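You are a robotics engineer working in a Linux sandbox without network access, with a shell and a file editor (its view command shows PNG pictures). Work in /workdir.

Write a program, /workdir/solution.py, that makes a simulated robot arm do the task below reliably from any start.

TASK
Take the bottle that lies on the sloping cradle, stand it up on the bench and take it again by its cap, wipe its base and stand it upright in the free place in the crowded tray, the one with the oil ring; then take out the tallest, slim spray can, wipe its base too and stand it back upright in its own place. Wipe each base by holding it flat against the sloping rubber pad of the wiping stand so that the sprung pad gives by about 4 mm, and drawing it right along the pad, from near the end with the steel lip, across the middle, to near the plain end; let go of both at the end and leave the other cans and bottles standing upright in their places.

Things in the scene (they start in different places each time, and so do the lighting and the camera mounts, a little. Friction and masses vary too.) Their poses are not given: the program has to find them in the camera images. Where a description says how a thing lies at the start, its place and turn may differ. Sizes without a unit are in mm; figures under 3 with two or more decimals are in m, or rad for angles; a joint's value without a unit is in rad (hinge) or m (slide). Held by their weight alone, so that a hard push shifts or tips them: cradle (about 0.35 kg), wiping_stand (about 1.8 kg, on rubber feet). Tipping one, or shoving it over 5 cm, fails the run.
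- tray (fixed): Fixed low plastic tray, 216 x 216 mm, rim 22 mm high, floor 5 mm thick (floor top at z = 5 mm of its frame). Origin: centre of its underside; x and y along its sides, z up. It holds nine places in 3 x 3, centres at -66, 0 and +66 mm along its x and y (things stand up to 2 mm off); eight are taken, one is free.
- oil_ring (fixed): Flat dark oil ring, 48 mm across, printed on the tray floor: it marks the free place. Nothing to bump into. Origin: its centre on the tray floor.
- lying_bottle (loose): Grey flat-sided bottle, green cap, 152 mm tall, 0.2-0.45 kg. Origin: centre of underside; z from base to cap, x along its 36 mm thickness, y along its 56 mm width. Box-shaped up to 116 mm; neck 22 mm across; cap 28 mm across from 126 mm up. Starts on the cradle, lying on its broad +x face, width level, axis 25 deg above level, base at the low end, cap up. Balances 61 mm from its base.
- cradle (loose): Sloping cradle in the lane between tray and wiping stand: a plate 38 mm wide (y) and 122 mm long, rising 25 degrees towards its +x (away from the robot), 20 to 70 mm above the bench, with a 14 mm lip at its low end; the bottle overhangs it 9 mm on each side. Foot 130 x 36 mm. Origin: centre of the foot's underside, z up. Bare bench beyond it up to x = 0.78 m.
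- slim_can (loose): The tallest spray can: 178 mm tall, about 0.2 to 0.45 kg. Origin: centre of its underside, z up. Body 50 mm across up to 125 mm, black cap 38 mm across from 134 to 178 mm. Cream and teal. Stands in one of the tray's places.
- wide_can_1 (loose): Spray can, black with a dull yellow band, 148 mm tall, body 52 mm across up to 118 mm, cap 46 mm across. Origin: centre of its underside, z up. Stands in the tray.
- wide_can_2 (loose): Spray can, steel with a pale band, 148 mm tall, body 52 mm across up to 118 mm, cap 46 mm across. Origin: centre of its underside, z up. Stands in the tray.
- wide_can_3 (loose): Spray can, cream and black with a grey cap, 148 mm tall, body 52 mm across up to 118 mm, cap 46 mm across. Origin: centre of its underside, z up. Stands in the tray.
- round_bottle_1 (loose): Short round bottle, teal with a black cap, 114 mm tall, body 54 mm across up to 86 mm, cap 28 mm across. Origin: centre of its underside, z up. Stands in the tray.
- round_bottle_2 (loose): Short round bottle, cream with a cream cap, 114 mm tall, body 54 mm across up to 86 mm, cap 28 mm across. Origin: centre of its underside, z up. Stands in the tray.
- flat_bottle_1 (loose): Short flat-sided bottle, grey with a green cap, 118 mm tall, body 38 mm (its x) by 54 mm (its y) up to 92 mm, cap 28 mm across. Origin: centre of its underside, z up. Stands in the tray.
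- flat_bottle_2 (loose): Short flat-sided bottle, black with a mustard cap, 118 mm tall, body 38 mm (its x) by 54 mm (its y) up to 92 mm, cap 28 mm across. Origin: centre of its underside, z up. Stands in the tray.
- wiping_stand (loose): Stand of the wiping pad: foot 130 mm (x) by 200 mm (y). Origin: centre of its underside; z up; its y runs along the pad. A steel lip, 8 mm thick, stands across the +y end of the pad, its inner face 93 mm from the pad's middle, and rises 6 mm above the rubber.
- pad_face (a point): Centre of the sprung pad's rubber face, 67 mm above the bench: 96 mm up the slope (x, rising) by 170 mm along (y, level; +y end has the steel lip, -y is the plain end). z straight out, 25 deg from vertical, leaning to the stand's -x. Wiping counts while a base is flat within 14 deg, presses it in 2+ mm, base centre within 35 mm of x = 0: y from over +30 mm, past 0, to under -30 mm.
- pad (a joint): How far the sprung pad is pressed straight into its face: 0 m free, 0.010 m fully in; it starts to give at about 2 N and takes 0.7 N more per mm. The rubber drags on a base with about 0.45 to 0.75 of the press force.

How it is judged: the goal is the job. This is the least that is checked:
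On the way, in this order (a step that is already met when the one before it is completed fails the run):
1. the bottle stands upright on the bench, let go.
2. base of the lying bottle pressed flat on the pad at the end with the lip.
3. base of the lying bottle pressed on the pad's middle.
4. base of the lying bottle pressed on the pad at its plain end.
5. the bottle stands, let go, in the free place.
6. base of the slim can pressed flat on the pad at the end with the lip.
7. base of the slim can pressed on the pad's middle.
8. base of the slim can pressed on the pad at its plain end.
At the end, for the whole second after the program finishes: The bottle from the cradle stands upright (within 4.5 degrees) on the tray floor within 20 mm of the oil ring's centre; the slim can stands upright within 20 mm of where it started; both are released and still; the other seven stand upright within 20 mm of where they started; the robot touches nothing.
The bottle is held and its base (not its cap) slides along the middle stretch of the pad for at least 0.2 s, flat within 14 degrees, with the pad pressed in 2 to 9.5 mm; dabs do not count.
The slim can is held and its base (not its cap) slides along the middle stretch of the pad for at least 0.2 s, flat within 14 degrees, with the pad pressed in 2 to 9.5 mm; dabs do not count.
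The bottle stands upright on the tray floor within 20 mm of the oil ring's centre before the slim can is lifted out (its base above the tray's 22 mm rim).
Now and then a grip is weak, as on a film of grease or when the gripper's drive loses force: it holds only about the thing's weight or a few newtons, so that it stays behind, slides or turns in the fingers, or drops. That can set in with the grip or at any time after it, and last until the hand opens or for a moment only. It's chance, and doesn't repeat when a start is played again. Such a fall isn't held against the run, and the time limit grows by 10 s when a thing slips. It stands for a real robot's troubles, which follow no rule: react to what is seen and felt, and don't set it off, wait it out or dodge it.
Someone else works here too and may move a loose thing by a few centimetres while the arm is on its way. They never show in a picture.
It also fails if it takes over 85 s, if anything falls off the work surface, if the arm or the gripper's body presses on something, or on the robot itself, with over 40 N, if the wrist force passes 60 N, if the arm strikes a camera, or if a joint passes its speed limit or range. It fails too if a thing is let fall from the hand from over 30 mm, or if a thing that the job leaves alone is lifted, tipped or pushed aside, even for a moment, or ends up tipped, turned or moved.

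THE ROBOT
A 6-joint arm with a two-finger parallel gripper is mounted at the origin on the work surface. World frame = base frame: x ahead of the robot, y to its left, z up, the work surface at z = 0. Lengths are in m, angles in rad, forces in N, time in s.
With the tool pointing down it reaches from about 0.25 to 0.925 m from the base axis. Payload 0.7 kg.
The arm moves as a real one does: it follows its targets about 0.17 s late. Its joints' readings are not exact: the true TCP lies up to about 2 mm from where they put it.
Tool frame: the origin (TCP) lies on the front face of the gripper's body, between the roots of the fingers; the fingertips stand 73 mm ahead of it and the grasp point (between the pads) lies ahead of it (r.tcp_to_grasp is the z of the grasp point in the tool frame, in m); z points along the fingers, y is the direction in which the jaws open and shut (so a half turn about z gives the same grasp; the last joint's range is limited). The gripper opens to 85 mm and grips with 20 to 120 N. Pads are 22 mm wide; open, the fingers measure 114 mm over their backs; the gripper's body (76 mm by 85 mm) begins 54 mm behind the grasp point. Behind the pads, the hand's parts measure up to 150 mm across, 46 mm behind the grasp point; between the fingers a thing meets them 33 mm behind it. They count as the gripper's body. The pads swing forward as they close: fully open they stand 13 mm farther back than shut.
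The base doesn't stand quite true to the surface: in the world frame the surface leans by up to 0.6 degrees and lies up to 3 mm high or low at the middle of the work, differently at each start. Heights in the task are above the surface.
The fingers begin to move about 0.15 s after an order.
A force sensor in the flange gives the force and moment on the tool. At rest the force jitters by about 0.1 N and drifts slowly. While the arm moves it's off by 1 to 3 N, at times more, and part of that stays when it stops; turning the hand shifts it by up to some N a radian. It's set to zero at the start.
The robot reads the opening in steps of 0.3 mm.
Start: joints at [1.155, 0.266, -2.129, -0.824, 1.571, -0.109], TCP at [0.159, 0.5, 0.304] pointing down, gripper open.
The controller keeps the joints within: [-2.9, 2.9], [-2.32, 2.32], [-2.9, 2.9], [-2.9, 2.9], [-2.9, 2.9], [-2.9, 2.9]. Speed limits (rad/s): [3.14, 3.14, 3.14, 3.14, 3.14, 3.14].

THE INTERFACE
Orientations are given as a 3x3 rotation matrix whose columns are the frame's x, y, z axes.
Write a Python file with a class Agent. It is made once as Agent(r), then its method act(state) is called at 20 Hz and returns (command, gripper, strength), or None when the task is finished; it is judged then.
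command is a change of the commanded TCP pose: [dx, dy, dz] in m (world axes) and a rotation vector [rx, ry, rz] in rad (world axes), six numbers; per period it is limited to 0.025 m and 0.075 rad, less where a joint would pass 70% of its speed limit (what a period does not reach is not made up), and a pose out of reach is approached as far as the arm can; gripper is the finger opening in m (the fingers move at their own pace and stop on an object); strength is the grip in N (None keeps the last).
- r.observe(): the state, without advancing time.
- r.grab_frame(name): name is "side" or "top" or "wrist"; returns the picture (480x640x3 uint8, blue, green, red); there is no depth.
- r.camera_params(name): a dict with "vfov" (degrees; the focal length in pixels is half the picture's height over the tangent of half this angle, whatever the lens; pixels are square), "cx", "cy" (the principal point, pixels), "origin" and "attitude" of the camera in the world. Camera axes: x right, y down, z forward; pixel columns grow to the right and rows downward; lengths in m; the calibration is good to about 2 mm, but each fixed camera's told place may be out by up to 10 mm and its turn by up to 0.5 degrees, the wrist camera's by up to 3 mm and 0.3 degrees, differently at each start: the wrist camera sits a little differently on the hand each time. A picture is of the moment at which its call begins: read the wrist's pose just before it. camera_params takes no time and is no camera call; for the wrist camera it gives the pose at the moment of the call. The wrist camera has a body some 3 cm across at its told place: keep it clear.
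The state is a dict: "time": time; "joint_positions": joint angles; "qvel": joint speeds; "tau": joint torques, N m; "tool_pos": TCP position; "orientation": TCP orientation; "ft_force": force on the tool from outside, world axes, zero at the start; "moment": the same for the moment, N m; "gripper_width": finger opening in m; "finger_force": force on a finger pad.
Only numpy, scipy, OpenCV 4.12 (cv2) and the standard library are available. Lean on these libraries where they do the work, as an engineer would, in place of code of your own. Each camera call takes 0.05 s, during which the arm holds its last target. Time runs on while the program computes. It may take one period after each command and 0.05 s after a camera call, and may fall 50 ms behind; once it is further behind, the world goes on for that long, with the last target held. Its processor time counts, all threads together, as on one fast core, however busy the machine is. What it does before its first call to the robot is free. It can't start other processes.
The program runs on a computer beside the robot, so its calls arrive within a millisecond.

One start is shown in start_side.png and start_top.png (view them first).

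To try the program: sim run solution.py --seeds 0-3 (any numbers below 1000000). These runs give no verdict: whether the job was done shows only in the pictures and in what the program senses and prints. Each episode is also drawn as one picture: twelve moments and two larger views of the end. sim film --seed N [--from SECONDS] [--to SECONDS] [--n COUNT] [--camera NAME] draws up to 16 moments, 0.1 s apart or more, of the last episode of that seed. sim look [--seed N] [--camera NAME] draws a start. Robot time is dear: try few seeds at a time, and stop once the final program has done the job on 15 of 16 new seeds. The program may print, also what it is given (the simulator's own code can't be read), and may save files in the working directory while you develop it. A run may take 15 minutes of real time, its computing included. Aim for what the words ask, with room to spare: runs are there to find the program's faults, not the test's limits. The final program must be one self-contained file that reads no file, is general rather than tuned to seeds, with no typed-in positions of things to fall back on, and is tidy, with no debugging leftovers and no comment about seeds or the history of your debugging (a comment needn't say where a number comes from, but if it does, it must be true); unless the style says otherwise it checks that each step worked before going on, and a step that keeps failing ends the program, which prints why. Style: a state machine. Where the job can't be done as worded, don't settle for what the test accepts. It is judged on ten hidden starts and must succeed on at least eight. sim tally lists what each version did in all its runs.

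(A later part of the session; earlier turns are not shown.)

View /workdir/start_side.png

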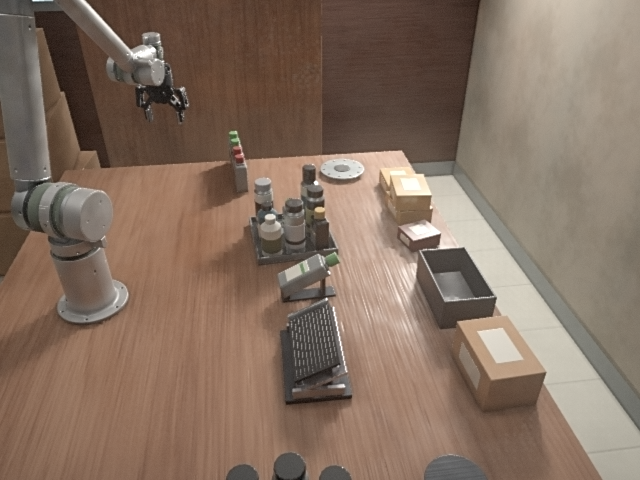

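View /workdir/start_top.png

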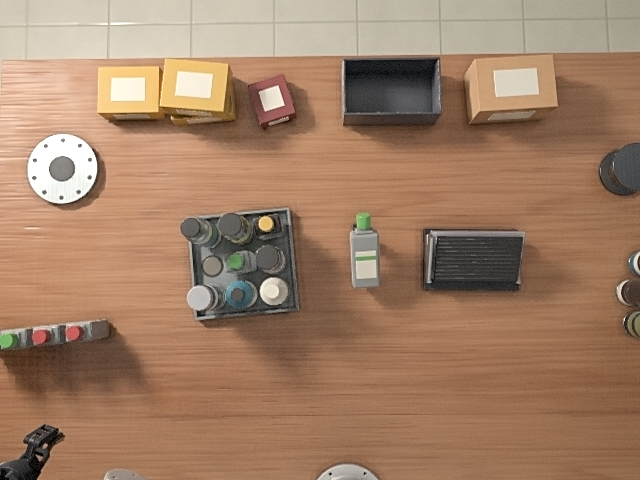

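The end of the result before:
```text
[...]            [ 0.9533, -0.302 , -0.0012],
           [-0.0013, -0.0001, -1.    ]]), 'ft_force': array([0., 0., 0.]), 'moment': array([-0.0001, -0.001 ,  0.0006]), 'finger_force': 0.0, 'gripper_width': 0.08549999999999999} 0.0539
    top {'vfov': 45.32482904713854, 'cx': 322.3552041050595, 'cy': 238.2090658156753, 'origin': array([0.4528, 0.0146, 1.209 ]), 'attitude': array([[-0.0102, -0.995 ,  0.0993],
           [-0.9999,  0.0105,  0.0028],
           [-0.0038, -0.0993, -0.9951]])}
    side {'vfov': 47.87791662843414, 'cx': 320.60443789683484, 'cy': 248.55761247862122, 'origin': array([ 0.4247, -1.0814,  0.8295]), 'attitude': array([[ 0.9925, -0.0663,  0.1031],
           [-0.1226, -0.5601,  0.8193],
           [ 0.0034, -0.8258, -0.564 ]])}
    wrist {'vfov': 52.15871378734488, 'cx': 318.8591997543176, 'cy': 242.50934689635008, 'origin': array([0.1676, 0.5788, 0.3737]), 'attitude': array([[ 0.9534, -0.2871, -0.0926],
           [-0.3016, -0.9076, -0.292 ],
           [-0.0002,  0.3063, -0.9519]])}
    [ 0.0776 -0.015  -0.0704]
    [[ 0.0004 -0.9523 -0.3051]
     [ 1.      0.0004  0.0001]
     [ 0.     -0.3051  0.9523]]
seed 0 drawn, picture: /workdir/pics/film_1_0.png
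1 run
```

```bash
cd /workdir; cat > kin.py <<'E'
import numpy as np, pickle
from scipy.spatial.transform import Rotation as Ro
from scipy.optimize import least_squares
np.set_printoptions(precision=4,suppress=True,linewidth=150)
L=pickle.load(open('d/kin.pkl','rb'))
Q=np.array([l['joint_positions'] for l in L]);P=np.array([l['tool_pos'] for l in L]);R=np.array([l['orientation'] for l in L])
print(Q.min(0),Q.max(0))
q0=Q[0]
def fk(x,q):
    T=np.eye(4)
    for i in range(6):
        w=x[6*i:6*i+3];w=w/np.linalg.norm(w);p=x[6*i+3:6*i+6]
        A=np.eye(4);A[:3,:3]=Ro.from_rotvec(w*(q[i]-q0[i])).as_matrix();A[:3,3]=p-A[:3,:3]@p;T=T@A
    M=np.eye(4);M[:3,:3]=R[0];M[:3,3]=P[0];return T@M
def res(x):
    o=[]
    for q,p,r in zip(Q[::2],P[::2],R[::2]):
        T=fk(x,q);o+=list(T[:3,3]-p)+list(.3*Ro.from_matrix(T[:3,:3]@r.T).as_rotvec())
    for i in range(6):o+=[np.linalg.norm(x[6*i:6*i+3])-1,x[6*i:6*i+3]@x[6*i+3:6*i+6]]
    return np.array(o)
x=np.random.default_rng(0).normal(size=36)*.3
s=least_squares(res,x);print(np.abs(s.fun).max())
Z=Ro.from_rotvec([0,0,-q0[0]]).as_matrix()
for i in range(6):print(Z@s.x[6*i:6*i+3],Z@s.x[6*i+3:6*i+6])
print(fk(s.x,np.zeros(6)))
# axes at zero
T=np.eye(4)
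for i in range(6):
    w=s.x[6*i:6*i+3];p=s.x[6*i+3:6*i+6]
    w0=T[:3,:3]@w;p0=T[:3,:3]@p+T[:3,3];print(w0,p0-w0*(w0@p0))
    A=np.eye(4);A[:3,:3]=Ro.from_rotvec(w*(-q0[i])).as_matrix();A[:3,3]=p-A[:3,:3]@p;T=T@A
C=P[0]+np.cumsum([l.get('cmd',np.zeros(6))[:3] for l in L],0)
for k in list(range(36,66))+list(range(92,111)):print(k,C[k]-P[k],L[k]['gripper_width'],L[k]['finger_force'],L[k]['ft_force'],L[k]['moment'])
E
python3 kin.py
```

```text
[ 0.3901 -0.1327 -2.2993 -0.9141  1.4046 -0.9127] [ 1.1549  0.2662 -1.7492  0.1571  1.883  -0.1091]
3.415956340698331e-14
[-0. -0.  1.] [ 0.  0. -0.]
[-0.  1. -0.] [0.     0.     0.2548]
[-0. -1.  0.] [ 0.1212 -0.      0.6992]
[ 0.  1. -0.] [ 0.3546 -0.      0.4468]
[ 1.      0.     -0.0013] [0.0006 0.0572 0.4473]
[-0.0013  0.     -1.    ] [ 0.5213  0.0572 -0.0007]
[[ 0.     -1.     -0.      0.    ]
 [ 0.      0.     -1.     -0.0861]
 [ 1.      0.      0.      1.2265]
 [ 0.      0.      0.      1.    ]]
[ 0. -0.  1.] [-0.  0.  0.]
[-0.  1. -0.] [-0.      0.      0.2548]
[-0. -1. -0.] [-0.     -0.      0.7155]
[0. 1. 0.] [-0.     -0.      1.0592]
[0. 0. 1.] [-0.      0.0572 -0.    ]
[-0. -1.  0.] [-0.      0.      1.2265]
36 [ 0.0263 -0.0272  0.0175] 0.08489999999999999 0.0 [-2.9801  0.3624 -1.6213] [ 0.0792  0.1596 -0.006 ]
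37 [ 0.0257 -0.0273  0.0169] 0.08489999999999999 0.0 [-1.7705  0.2698 -1.9038] [ 0.113   0.1136 -0.0084]
38 [ 0.0251 -0.0273  0.0163] 0.08489999999999999 0.0 [-1.8526 -0.0117 -1.7467] [ 0.0977  0.0907 -0.009 ]
39 [ 0.0243 -0.0272  0.0156] 0.08489999999999999 0.0 [-1.04    0.6815 -2.4372] [ 0.1513  0.0694 -0.0151]
40 [ 0.0236 -0.0269  0.0145] 0.08489999999999999 0.0 [-2.0954  0.2853 -2.4497] [ 0.1822  0.0572 -0.0195]
41 [ 0.0228 -0.0263  0.0128] 0.08489999999999999 0.0 [-0.4875 -0.1144 -2.4316] [ 0.1478 -0.0051  0.0043]
42 [ 0.0221 -0.0258  0.0107] 0.08489999999999999 0.0 [-1.8032 -0.0491 -1.9774] [ 0.1621  0.0098 -0.0227]
43 [ 0.0213 -0.0254  0.0091] 0.07949999999999999 0.0 [-1.7941  0.6536 -2.672 ] [ 0.1828 -0.0319 -0.0127]
44 [ 0.0204 -0.025   0.0079] 0.07289999999999999 0.0 [-2.1723  0.1733 -2.6336] [ 0.1958 -0.0395 -0.0052]
45 [ 0.0193 -0.0245  0.007 ] 0.0657 0.0 [-0.8938 -0.1092 -2.2537] [ 0.1944 -0.0787 -0.011 ]
46 [ 0.0182 -0.024   0.0061] 0.058499999999999996 0.0 [-0.9209  0.6788 -2.6145] [ 0.2226 -0.1211 -0.0025]
47 [ 0.0171 -0.0235  0.0052] 0.051 0.0 [-0.3586 -0.5344 -3.4409] [ 0.1886 -0.1686  0.0156]
48 [ 0.0158 -0.0229  0.0042] 0.0435 0.0 [-0.3455 -0.0603 -3.6228] [ 0.195  -0.1901 -0.0176]
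49 [ 0.0146 -0.0223  0.0032] 0.035699999999999996 0.0 [-0.3561  0.2848 -3.316 ] [ 0.189  -0.2038  0.0033]
50 [ 0.0133 -0.0216  0.0022] 0.027599999999999996 0.0 [-0.2217 -0.4487 -3.4475] [ 0.1833 -0.2251 -0.0002]
51 [ 0.0119 -0.021   0.0012] 0.019799999999999998 0.0 [ 0.2094 -0.5999 -3.2071] [ 0.1577 -0.2575  0.0054]
52 [ 0.0104 -0.0204  0.0006] 0.011699999999999999 0.0 [-0.0112 -0.913  -3.1106] [ 0.1532 -0.2508  0.0082]
53 [ 0.0084 -0.0199  0.0005] 0.0042 0.0 [ 0.5222 -0.5707 -3.9564] [ 0.1815 -0.2692  0.0111]
54 [ 0.0061 -0.0194 -0.0007] 0.0003 0.0 [ 0.4881 -0.2134 -3.796 ] [ 0.1234 -0.2984  0.0126]
55 [ 0.0039 -0.0186 -0.0022] 0.0 0.0 [ 1.0472 -0.1619 -3.0012] [ 0.1231 -0.2935  0.0094]
56 [ 0.0021 -0.0176 -0.0033] 0.0 0.0 [ 1.6296 -0.8569 -3.2391] [ 0.0945 -0.3031  0.0114]
57 [ 0.0007 -0.0164 -0.0043] 0.0 0.0 [ 1.2362 -1.3185 -2.4191] [ 0.0969 -0.2908  0.0153]
58 [-0.0008 -0.0154 -0.0053] 0.0 0.0 [ 1.9303 -0.9283 -2.1891] [ 0.0782 -0.2882  0.0096]
59 [-0.0023 -0.0144 -0.0063] 0.0 0.0 [ 1.8126 -0.4825 -1.5639] [ 0.0712 -0.2635  0.0107]
60 [-0.0037 -0.0133 -0.0074] 0.0 0.0 [ 1.6088 -1.4918 -1.8765] [ 0.0293 -0.2641  0.0083]
61 [-0.0052 -0.0123 -0.0083] 0.0 0.0 [ 2.4612 -1.0682 -1.4571] [ 0.0231 -0.2705 -0.0028]
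62 [-0.0066 -0.0112 -0.0093] 0.0 0.0 [ 2.3909 -0.1495 -1.0156] [ 0.0311 -0.2259  0.0075]
63 [-0.008  -0.0101 -0.0102] 0.0 0.0 [ 2.3118 -0.6947 -1.4479] [-0.0165 -0.2234 -0.0024]
64 [-0.0093 -0.009  -0.0111] 0.0 0.0 [ 1.8658 -0.9559 -0.6888] [-0.0058 -0.1988 -0.0213]
65 [-0.0107 -0.0079 -0.012 ] 0.0 0.0 [ 2.4894 -0.9046  0.088 ] [-0.0421 -0.1772 -0.0175]
92 [-0.0257  0.0233 -0.014 ] 0.0 0.0 [-1.3214  0.5089  0.3904] [-0.029  -0.2192  0.0086]
93 [-0.0253  0.024  -0.0133] 0.0 0.0 [-1.5181  0.0913 -0.1574] [-0.0096 -0.2195  0.0078]
94 [-0.0248  0.0246 -0.0125] 0.0 0.0 [-2.4781 -0.337   0.4405] [ 0.0173 -0.1999 -0.007 ]
95 [-0.0192  0.0196 -0.0098] 0.0 0.0 [-2.6027 -0.8535  0.0795] [ 0.0165 -0.219   0.0035]
96 [-0.0138  0.0145 -0.0071] 0.0 0.0 [-2.8746 -0.1224 -0.8586] [ 0.0637 -0.2082 -0.0052]
97 [-0.0086  0.0096 -0.0048] 0.0 0.0 [-3.3384 -0.0186 -1.277 ] [ 0.1249 -0.1664 -0.0289]
98 [-0.0049  0.006  -0.0031] 0.0 0.0 [-3.4563  0.5034 -0.9768] [ 0.1433 -0.1591 -0.0346]
99 [-0.0027  0.004  -0.0021] 0.0 0.0 [-3.371   0.4557 -1.3715] [ 0.1214 -0.182  -0.0274]
100 [-0.0016  0.0027 -0.0016] 0.0 0.0 [-3.5212 -0.0784 -1.0559] [ 0.1061 -0.1794  0.0049]
101 [-0.0012  0.0019 -0.0014] 0.0 0.0 [-3.299  -0.1766 -0.7643] [ 0.1109 -0.1903 -0.0144]
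102 [-0.001   0.0014 -0.0012] 0.0 0.0 [-3.4368 -0.2482 -0.9993] [ 0.1057 -0.1877 -0.0179]
103 [-0.0008  0.001  -0.0011] 0.0 0.0 [-3.6674 -0.3985 -1.0461] [ 0.1007 -0.189  -0.0013]
104 [-0.0007  0.0008 -0.001 ] 0.0 0.0 [-3.6723 -0.5951 -0.9292] [ 0.0921 -0.1754 -0.0044]
105 [-0.0006  0.0006 -0.0008] 0.0 0.0 [-3.5937 -0.9402 -0.7281] [ 0.0981 -0.1731  0.0027]
106 [-0.0005  0.0004 -0.0008] 0.0 0.0 [-3.1211 -0.26   -1.0069] [ 0.0973 -0.1866  0.0062]
107 [-0.0004  0.0003 -0.0007] 0.0 0.0 [-3.2266 -0.0363 -0.52  ] [ 0.1044 -0.1767 -0.0075]
108 [-0.0003  0.0002 -0.0006] 0.0 0.0 [-3.4287 -0.0872 -1.0896] [ 0.1179 -0.1829 -0.0012]
109 [-0.0003  0.0001 -0.0006] 0.0 0.0 [-3.3532 -0.361  -0.7344] [ 0.0962 -0.1875 -0.0068]
110 [-0.0002 -0.     -0.0006] 0.0 0.0 [-3.4495 -0.4366 -1.1377] [ 0.0957 -0.1905 -0.0013]
```

```bash
cd /workdir; cat > p1.py <<'E'
import numpy as np, pickle, cv2, time, glob
from scipy.spatial.transform import Rotation as Ro
def down(yaw,pitch=0):
    return (Ro.from_euler('z',yaw)*Ro.from_euler('y',-pitch)).as_matrix()@np.diag([1,-1,-1.])
class Agent:
    def __init__(s,r):
        s.r=r; s.g=s.run(); s.D=[]
    def act(s,st):
        s.st=st
        return next(s.g,None)
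    def snap(s,n):
        c=s.r.camera_params(n); st=s.r.observe(); s.D.append((n,c,st,s.r.grab_frame(n)))
    def move(s,p,R,T):
        n=int(T/.05); dp=np.array(p)-s.p; w=Ro.from_matrix(R@s.R.T).as_rotvec(); u=np.linspace(0,1,n+1); u=3*u*u-2*u**3
        for d in np.diff(u): yield np.r_[dp*d,w*d],.085,60
        s.p=np.array(p);s.R=R
        for i in range(7): yield np.zeros(6),.085,60
    def run(s):
        s.p=np.array(s.st['tool_pos']);s.R=np.array(s.st['orientation'])
        s.snap('top');s.snap('side');s.snap('wrist')
        for p,R,T in [((.46,.22,.42),down(0,.31),1.8),((.46,0,.32),down(0,.31),1),((.46,-.25,.42),down(0,.31),1.1),((.52,-.22,.33),down(0),.6),((.52,.22,.33),down(0),1.5)]:
            yield from s.move(p,R,T); s.snap('wrist')
        pickle.dump(s.D,open('d/v%d.pkl'%int(s.D[0][1]['cx']*1000),'wb')); print(int(s.D[0][1]['cx']*1000))
E
sim run p1.py --seeds 0-3; cat > mont.py <<'E'
import cv2,numpy as np
def mont(I,f,n=3):
    I=list(I)
    while len(I)%n: I.append(np.zeros_like(I[0]))
    cv2.imwrite(f,np.vstack([np.hstack(I[i:i+n]) for i in range(0,len(I),n)]))
E
python3 -c "
import pickle,glob
from mont import *
I=[]
for f in sorted(glob.glob('d/v*.pkl')):
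    D=pickle.load(open(f,'rb')); I+=[d[3] for d in D[3:6]]; print(f,[(round(d[1]['vfov'],1)) for d in D[:3]], D[0][1]['origin'],D[1][1]['origin'])
    st=D[2][2];c=D[2][1];print(st['orientation'].T@(c['origin']-st['tool_pos']))
mont(I,'m.png')"
```

View /workdir/m.png

```text
seed 0: ran (9.4 s)
  peaks (forces smoothed over 0.04 s; joint_speed as a share of its limit): {'wrist_N': 1.37, 'joint_speed': 0.27}
  printed:
    322355
seed 1: ran (9.4 s)
  peaks (forces smoothed over 0.04 s; joint_speed as a share of its limit): {'wrist_N': 1.35, 'joint_speed': 0.27}
  printed:
    322355
seed 2: ran (9.4 s)
  peaks (forces smoothed over 0.04 s; joint_speed as a share of its limit): {'wrist_N': 1.38, 'joint_speed': 0.27}
  printed:
    322355
seed 3: ran (9.4 s)
  peaks (forces smoothed over 0.04 s; joint_speed as a share of its limit): {'wrist_N': 1.37, 'joint_speed': 0.27}; upsets: ['wiping_stand was moved 25 mm at 7.2 s']
  printed:
    322355
seed 0 drawn, picture: /workdir/pics/film_5_0.png
seed 1 drawn, picture: /workdir/pics/film_5_1.png
seed 2 drawn, picture: /workdir/pics/film_5_2.png
seed 3 drawn, picture: /workdir/pics/film_5_3.png
4 run
d/v322355.pkl [45.3, 47.9, 52.2] [0.45279462 0.01457823 1.20897472] [ 0.42467965 -1.0813578   0.82950912]
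[ 0.07757367 -0.01501063 -0.07039743]
```

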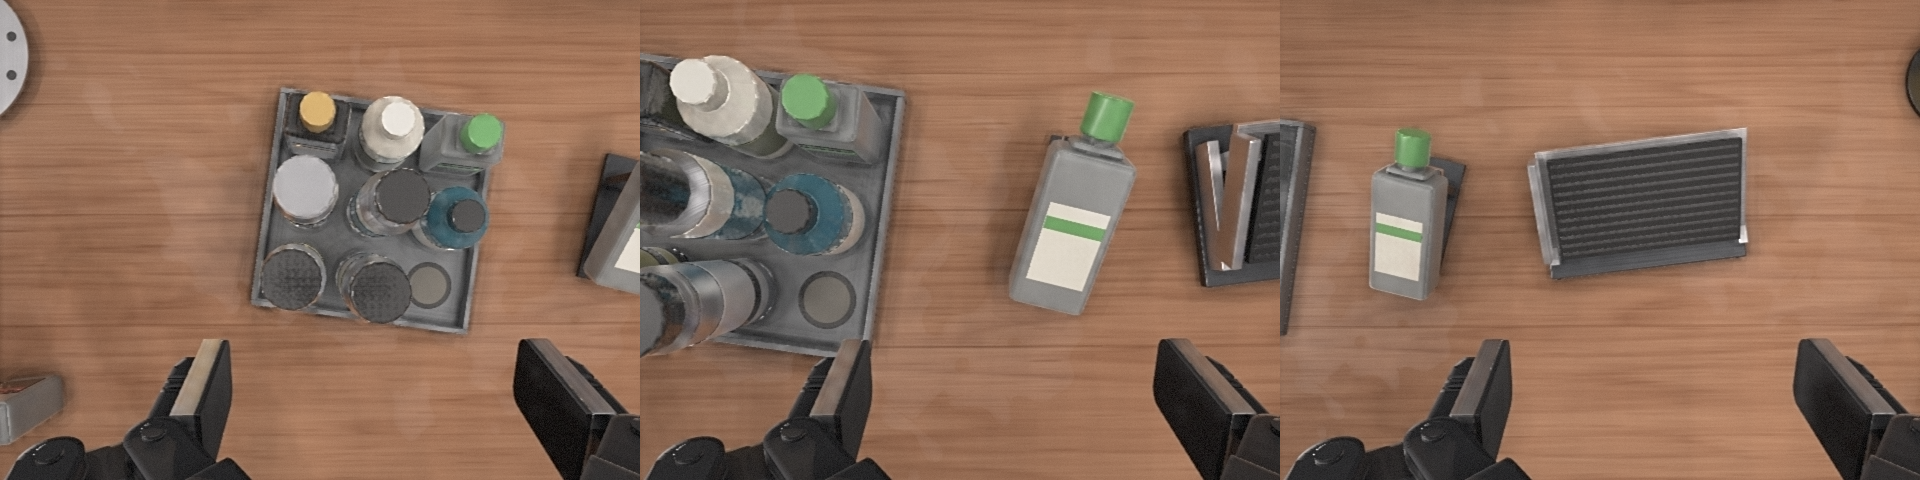

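```bash
cd /workdir; python3 -c "
import pickle,glob,cv2
from mont import *
D=pickle.load(open('d/v322355.pkl','rb'))
z=lambda i,x,y,w=320:cv2.resize(D[i][3][y:y+w*3//4,x:x+w],(960,720),interpolation=cv2.INTER_CUBIC)
mont([z(3,200,80,360),z(4,320,80),z(5,200,90),z(6,200,0,440)],'m.png',2)
mont([z(0,160,130,380),z(1,200,160,320)],'m2.png',2)"
```

View /workdir/m.png

View /workdir/m2.png

View /workdir/pics/film_5_3.png

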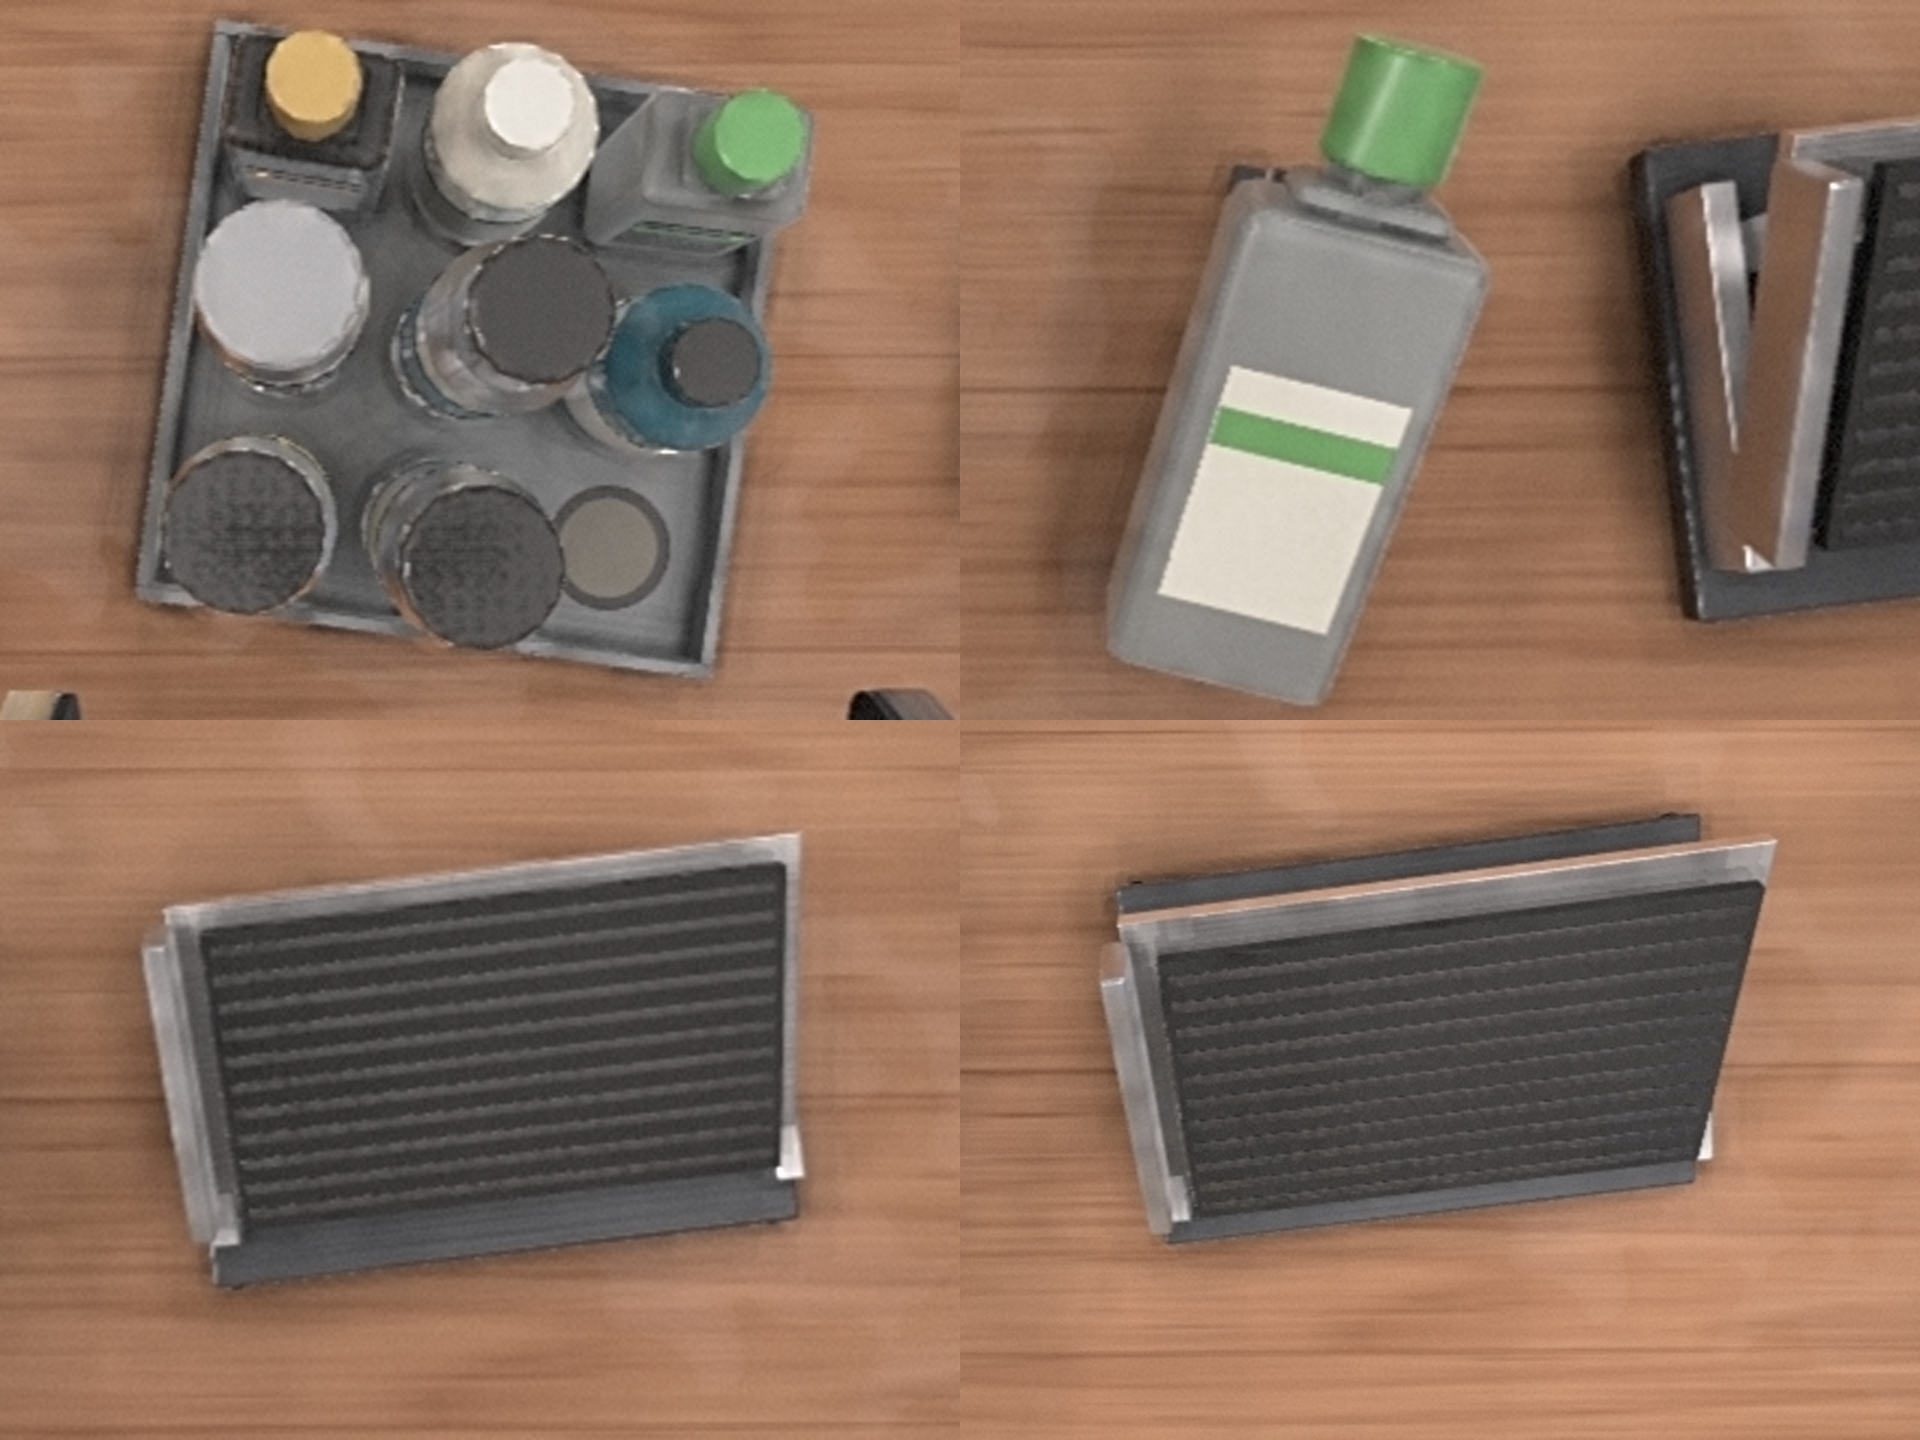

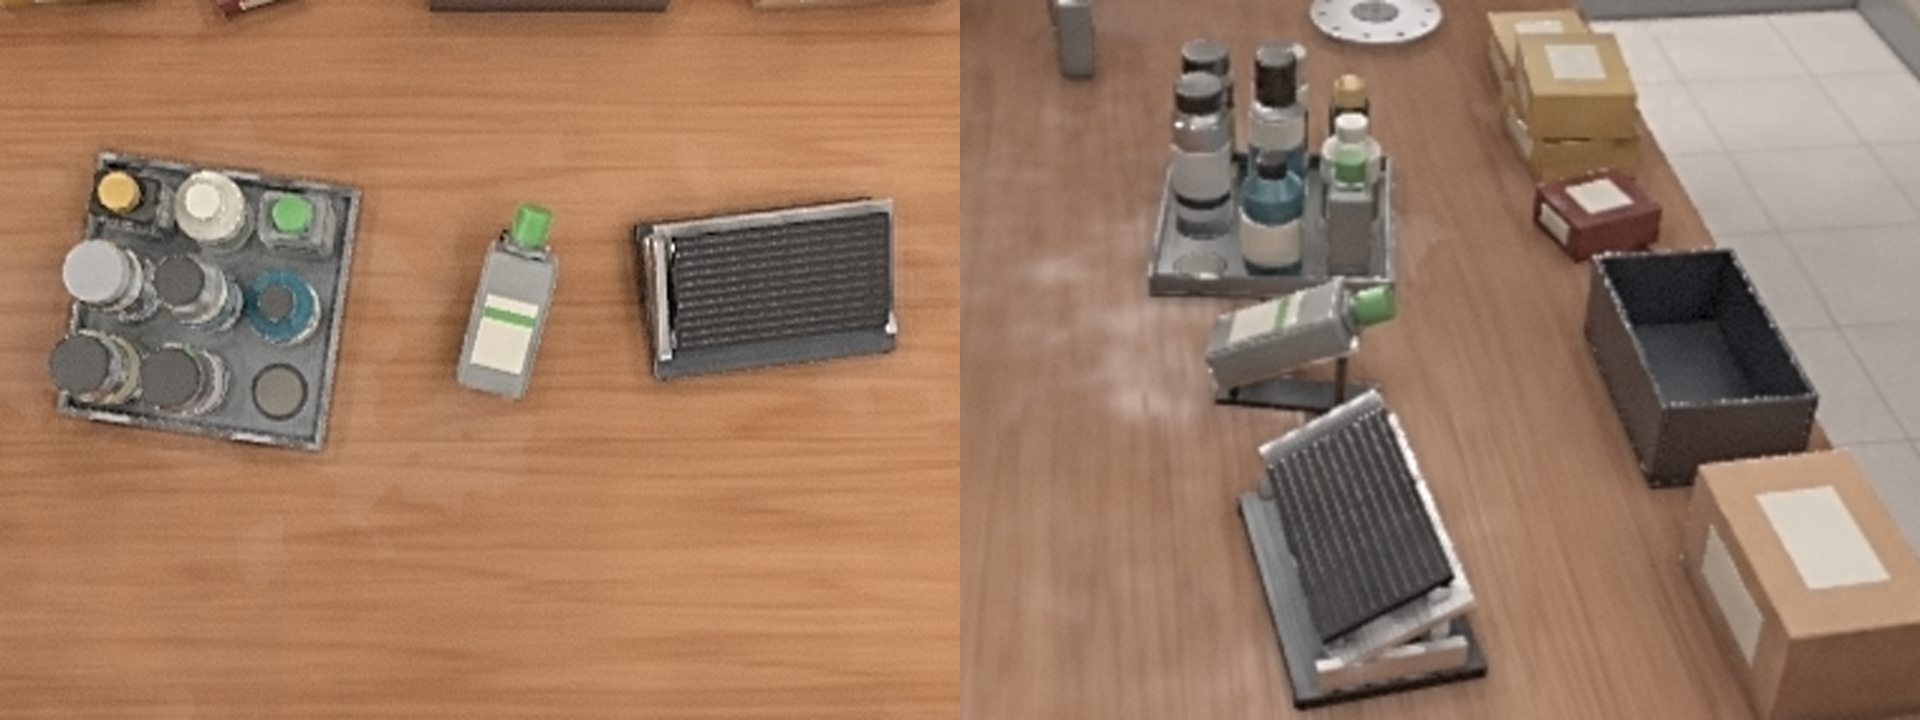

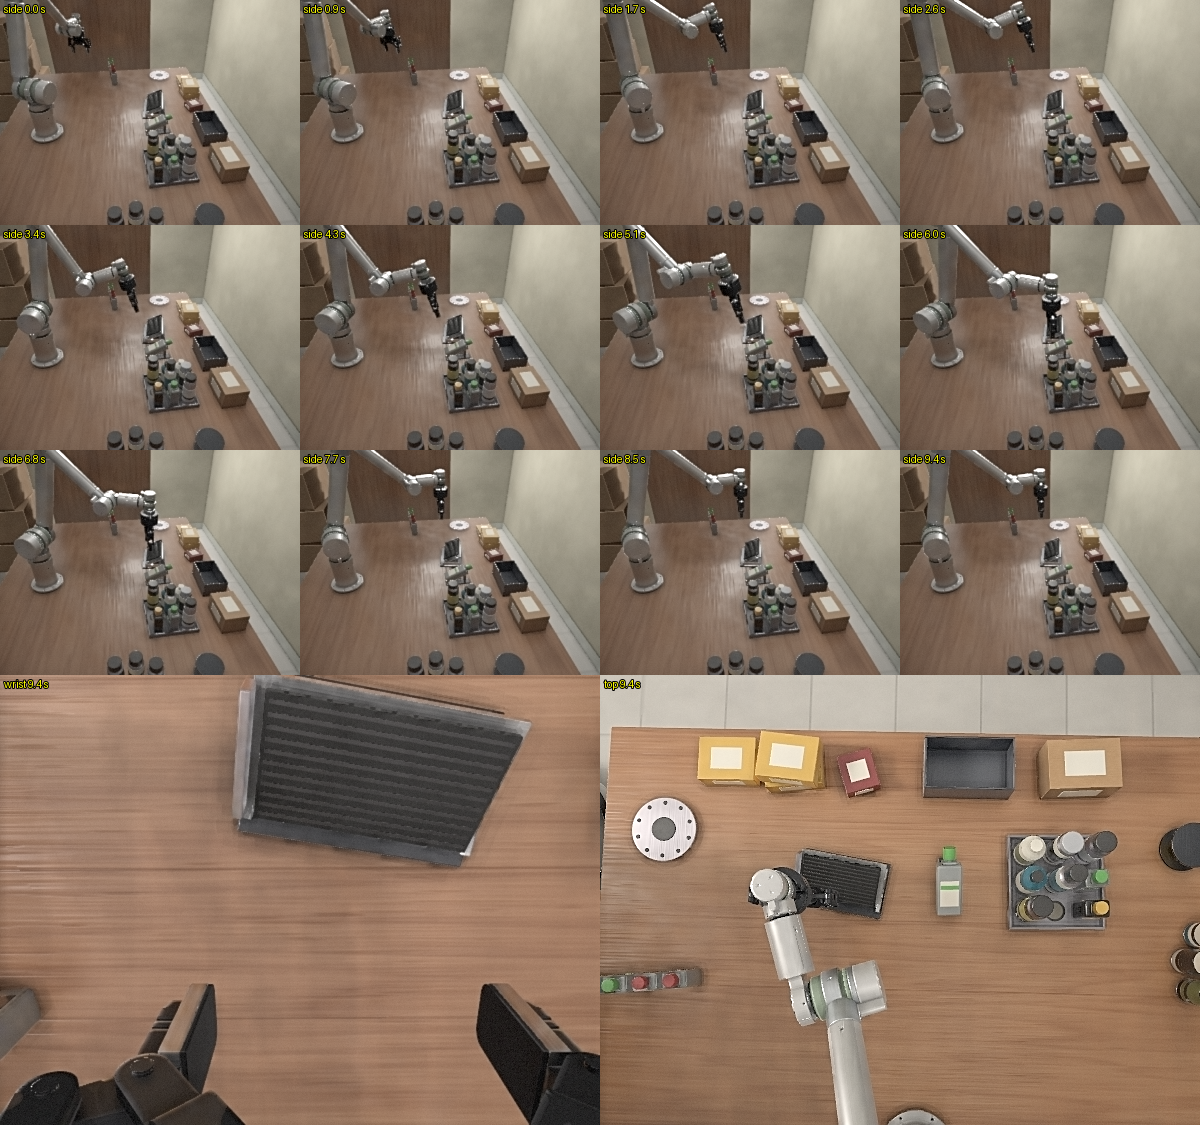

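```bash
cd /workdir; mv d/v322355.pkl d/v0.pkl; sed -i "s/pickle.dump(s.D.*/k=int(s.D[0][3].sum()%100000); pickle.dump(s.D,open('d\/v%d.pkl'%k,'wb')); print(k,s.D[0][1],s.D[2][1]['vfov'])/" p1.py
sed -i "s/((.52,-.22,.33),down(0),.6),((.52,.22,.33),down(0),1.5)/((.52,-.22,.33),down(1.5),1.7),((.52,.22,.33),down(1.5),1.5)/" p1.py
sim run p1.py --seeds 1-5; python3 -c "
import pickle,glob
from mont import *
I=[]
for f in sorted(glob.glob('d/v*.pkl'))[1:]:
    D=pickle.load(open(f,'rb')); I+=[d[3] for d in D[3:6]]
    st=D[2][2];c=D[2][1];print(f,st['orientation'].T@(c['origin']-st['tool_pos']))
mont(I,'m.png')"
```

View /workdir/m.png

```text
seed 1: ran (10.55 s)
  peaks (forces smoothed over 0.04 s; joint_speed as a share of its limit): {'wrist_N': 1.29, 'joint_speed': 0.37}
  printed:
    65747 {'vfov': 45.32482904713854, 'cx': 322.3552041050595, 'cy': 238.2090658156753, 'origin': array([0.44027692, 0.03406134, 1.2251049 ]), 'attitude': array([[-0.01998612, -0.99468116,  0.10104431],
           [-0.99978857,  0.02037224,  0.00279076],
           [-0.00483442, -0.10096717, -0.99487801]])} 52.15871378734488
seed 2: ran (10.55 s)
  peaks (forces smoothed over 0.04 s; joint_speed as a share of its limit): {'wrist_N': 1.28, 'joint_speed': 0.37}
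  printed:
    93082 {'vfov': 45.32482904713854, 'cx': 322.3552041050595, 'cy': 238.2090658156753, 'origin': array([0.44289878, 0.03987336, 1.23331378]), 'attitude': array([[ 0.01386706, -0.99403792,  0.10814953],
           [-0.99973539, -0.01576869, -0.01674792],
           [ 0.01835345, -0.10788867, -0.99399355]])} 52.15871378734488
seed 3: ran (10.55 s)
  peaks (forces smoothed over 0.04 s; joint_speed as a share of its limit): {'wrist_N': 1.28, 'joint_speed': 0.37}; upsets: ['wiping_stand was moved 25 mm at 8.4 s']
  printed:
    71826 {'vfov': 45.32482904713854, 'cx': 322.3552041050595, 'cy': 238.2090658156753, 'origin': array([0.44540193, 0.02833581, 1.23067561]), 'attitude': array([[ 0.02359397, -0.99616177,  0.08429145],
           [-0.99968313, -0.02276911,  0.01073391],
           [-0.00877347, -0.084518  , -0.99638333]])} 52.15871378734488
seed 4: ran (10.55 s)
  peaks (forces smoothed over 0.04 s; joint_speed as a share of its limit): {'wrist_N': 1.29, 'joint_speed': 0.37}
  printed:
    90729 {'vfov': 45.32482904713854, 'cx': 322.3552041050595, 'cy': 238.2090658156753, 'origin': array([0.43922498, 0.02187292, 1.2295862 ]), 'attitude': array([[ 0.0092637 , -0.99430553,  0.10616355],
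           [-0.99986645, -0.00778109,  0.01437107],
           [-0.01346316, -0.1062825 , -0.99424483]])} 52.15871378734488
seed 5: ran (10.55 s)
  peaks (forces smoothed over 0.04 s; joint_speed as a share of its limit): {'wrist_N': 1.28, 'joint_speed': 0.37}
  printed:
    61097 {'vfov': 45.32482904713854, 'cx': 322.3552041050595, 'cy': 238.2090658156753, 'origin': array([0.4423867 , 0.03349316, 1.21394775]), 'attitude': array([[-0.01885723, -0.99525942,  0.09541017],
           [-0.99978417,  0.01793827, -0.01048033],
           [ 0.00871915, -0.0955872 , -0.99538287]])} 52.15871378734488
seed 1 drawn, picture: /workdir/pics/film_10_1.png
seed 2 drawn, picture: /workdir/pics/film_10_2.png
seed 3 drawn, picture: /workdir/pics/film_10_3.png
seed 4 drawn, picture: /workdir/pics/film_10_4.png
seed 5 drawn, picture: /workdir/pics/film_10_5.png
5 run
d/v61097.pkl [ 0.07756705 -0.01502332 -0.07039527]
d/v65747.pkl [ 0.07756656 -0.01501017 -0.07039361]
d/v71826.pkl [ 0.07757133 -0.01502372 -0.07039132]
d/v90729.pkl [ 0.0775692  -0.01500322 -0.07040267]
d/v93082.pkl [ 0.07756972 -0.01501306 -0.07039203]
```

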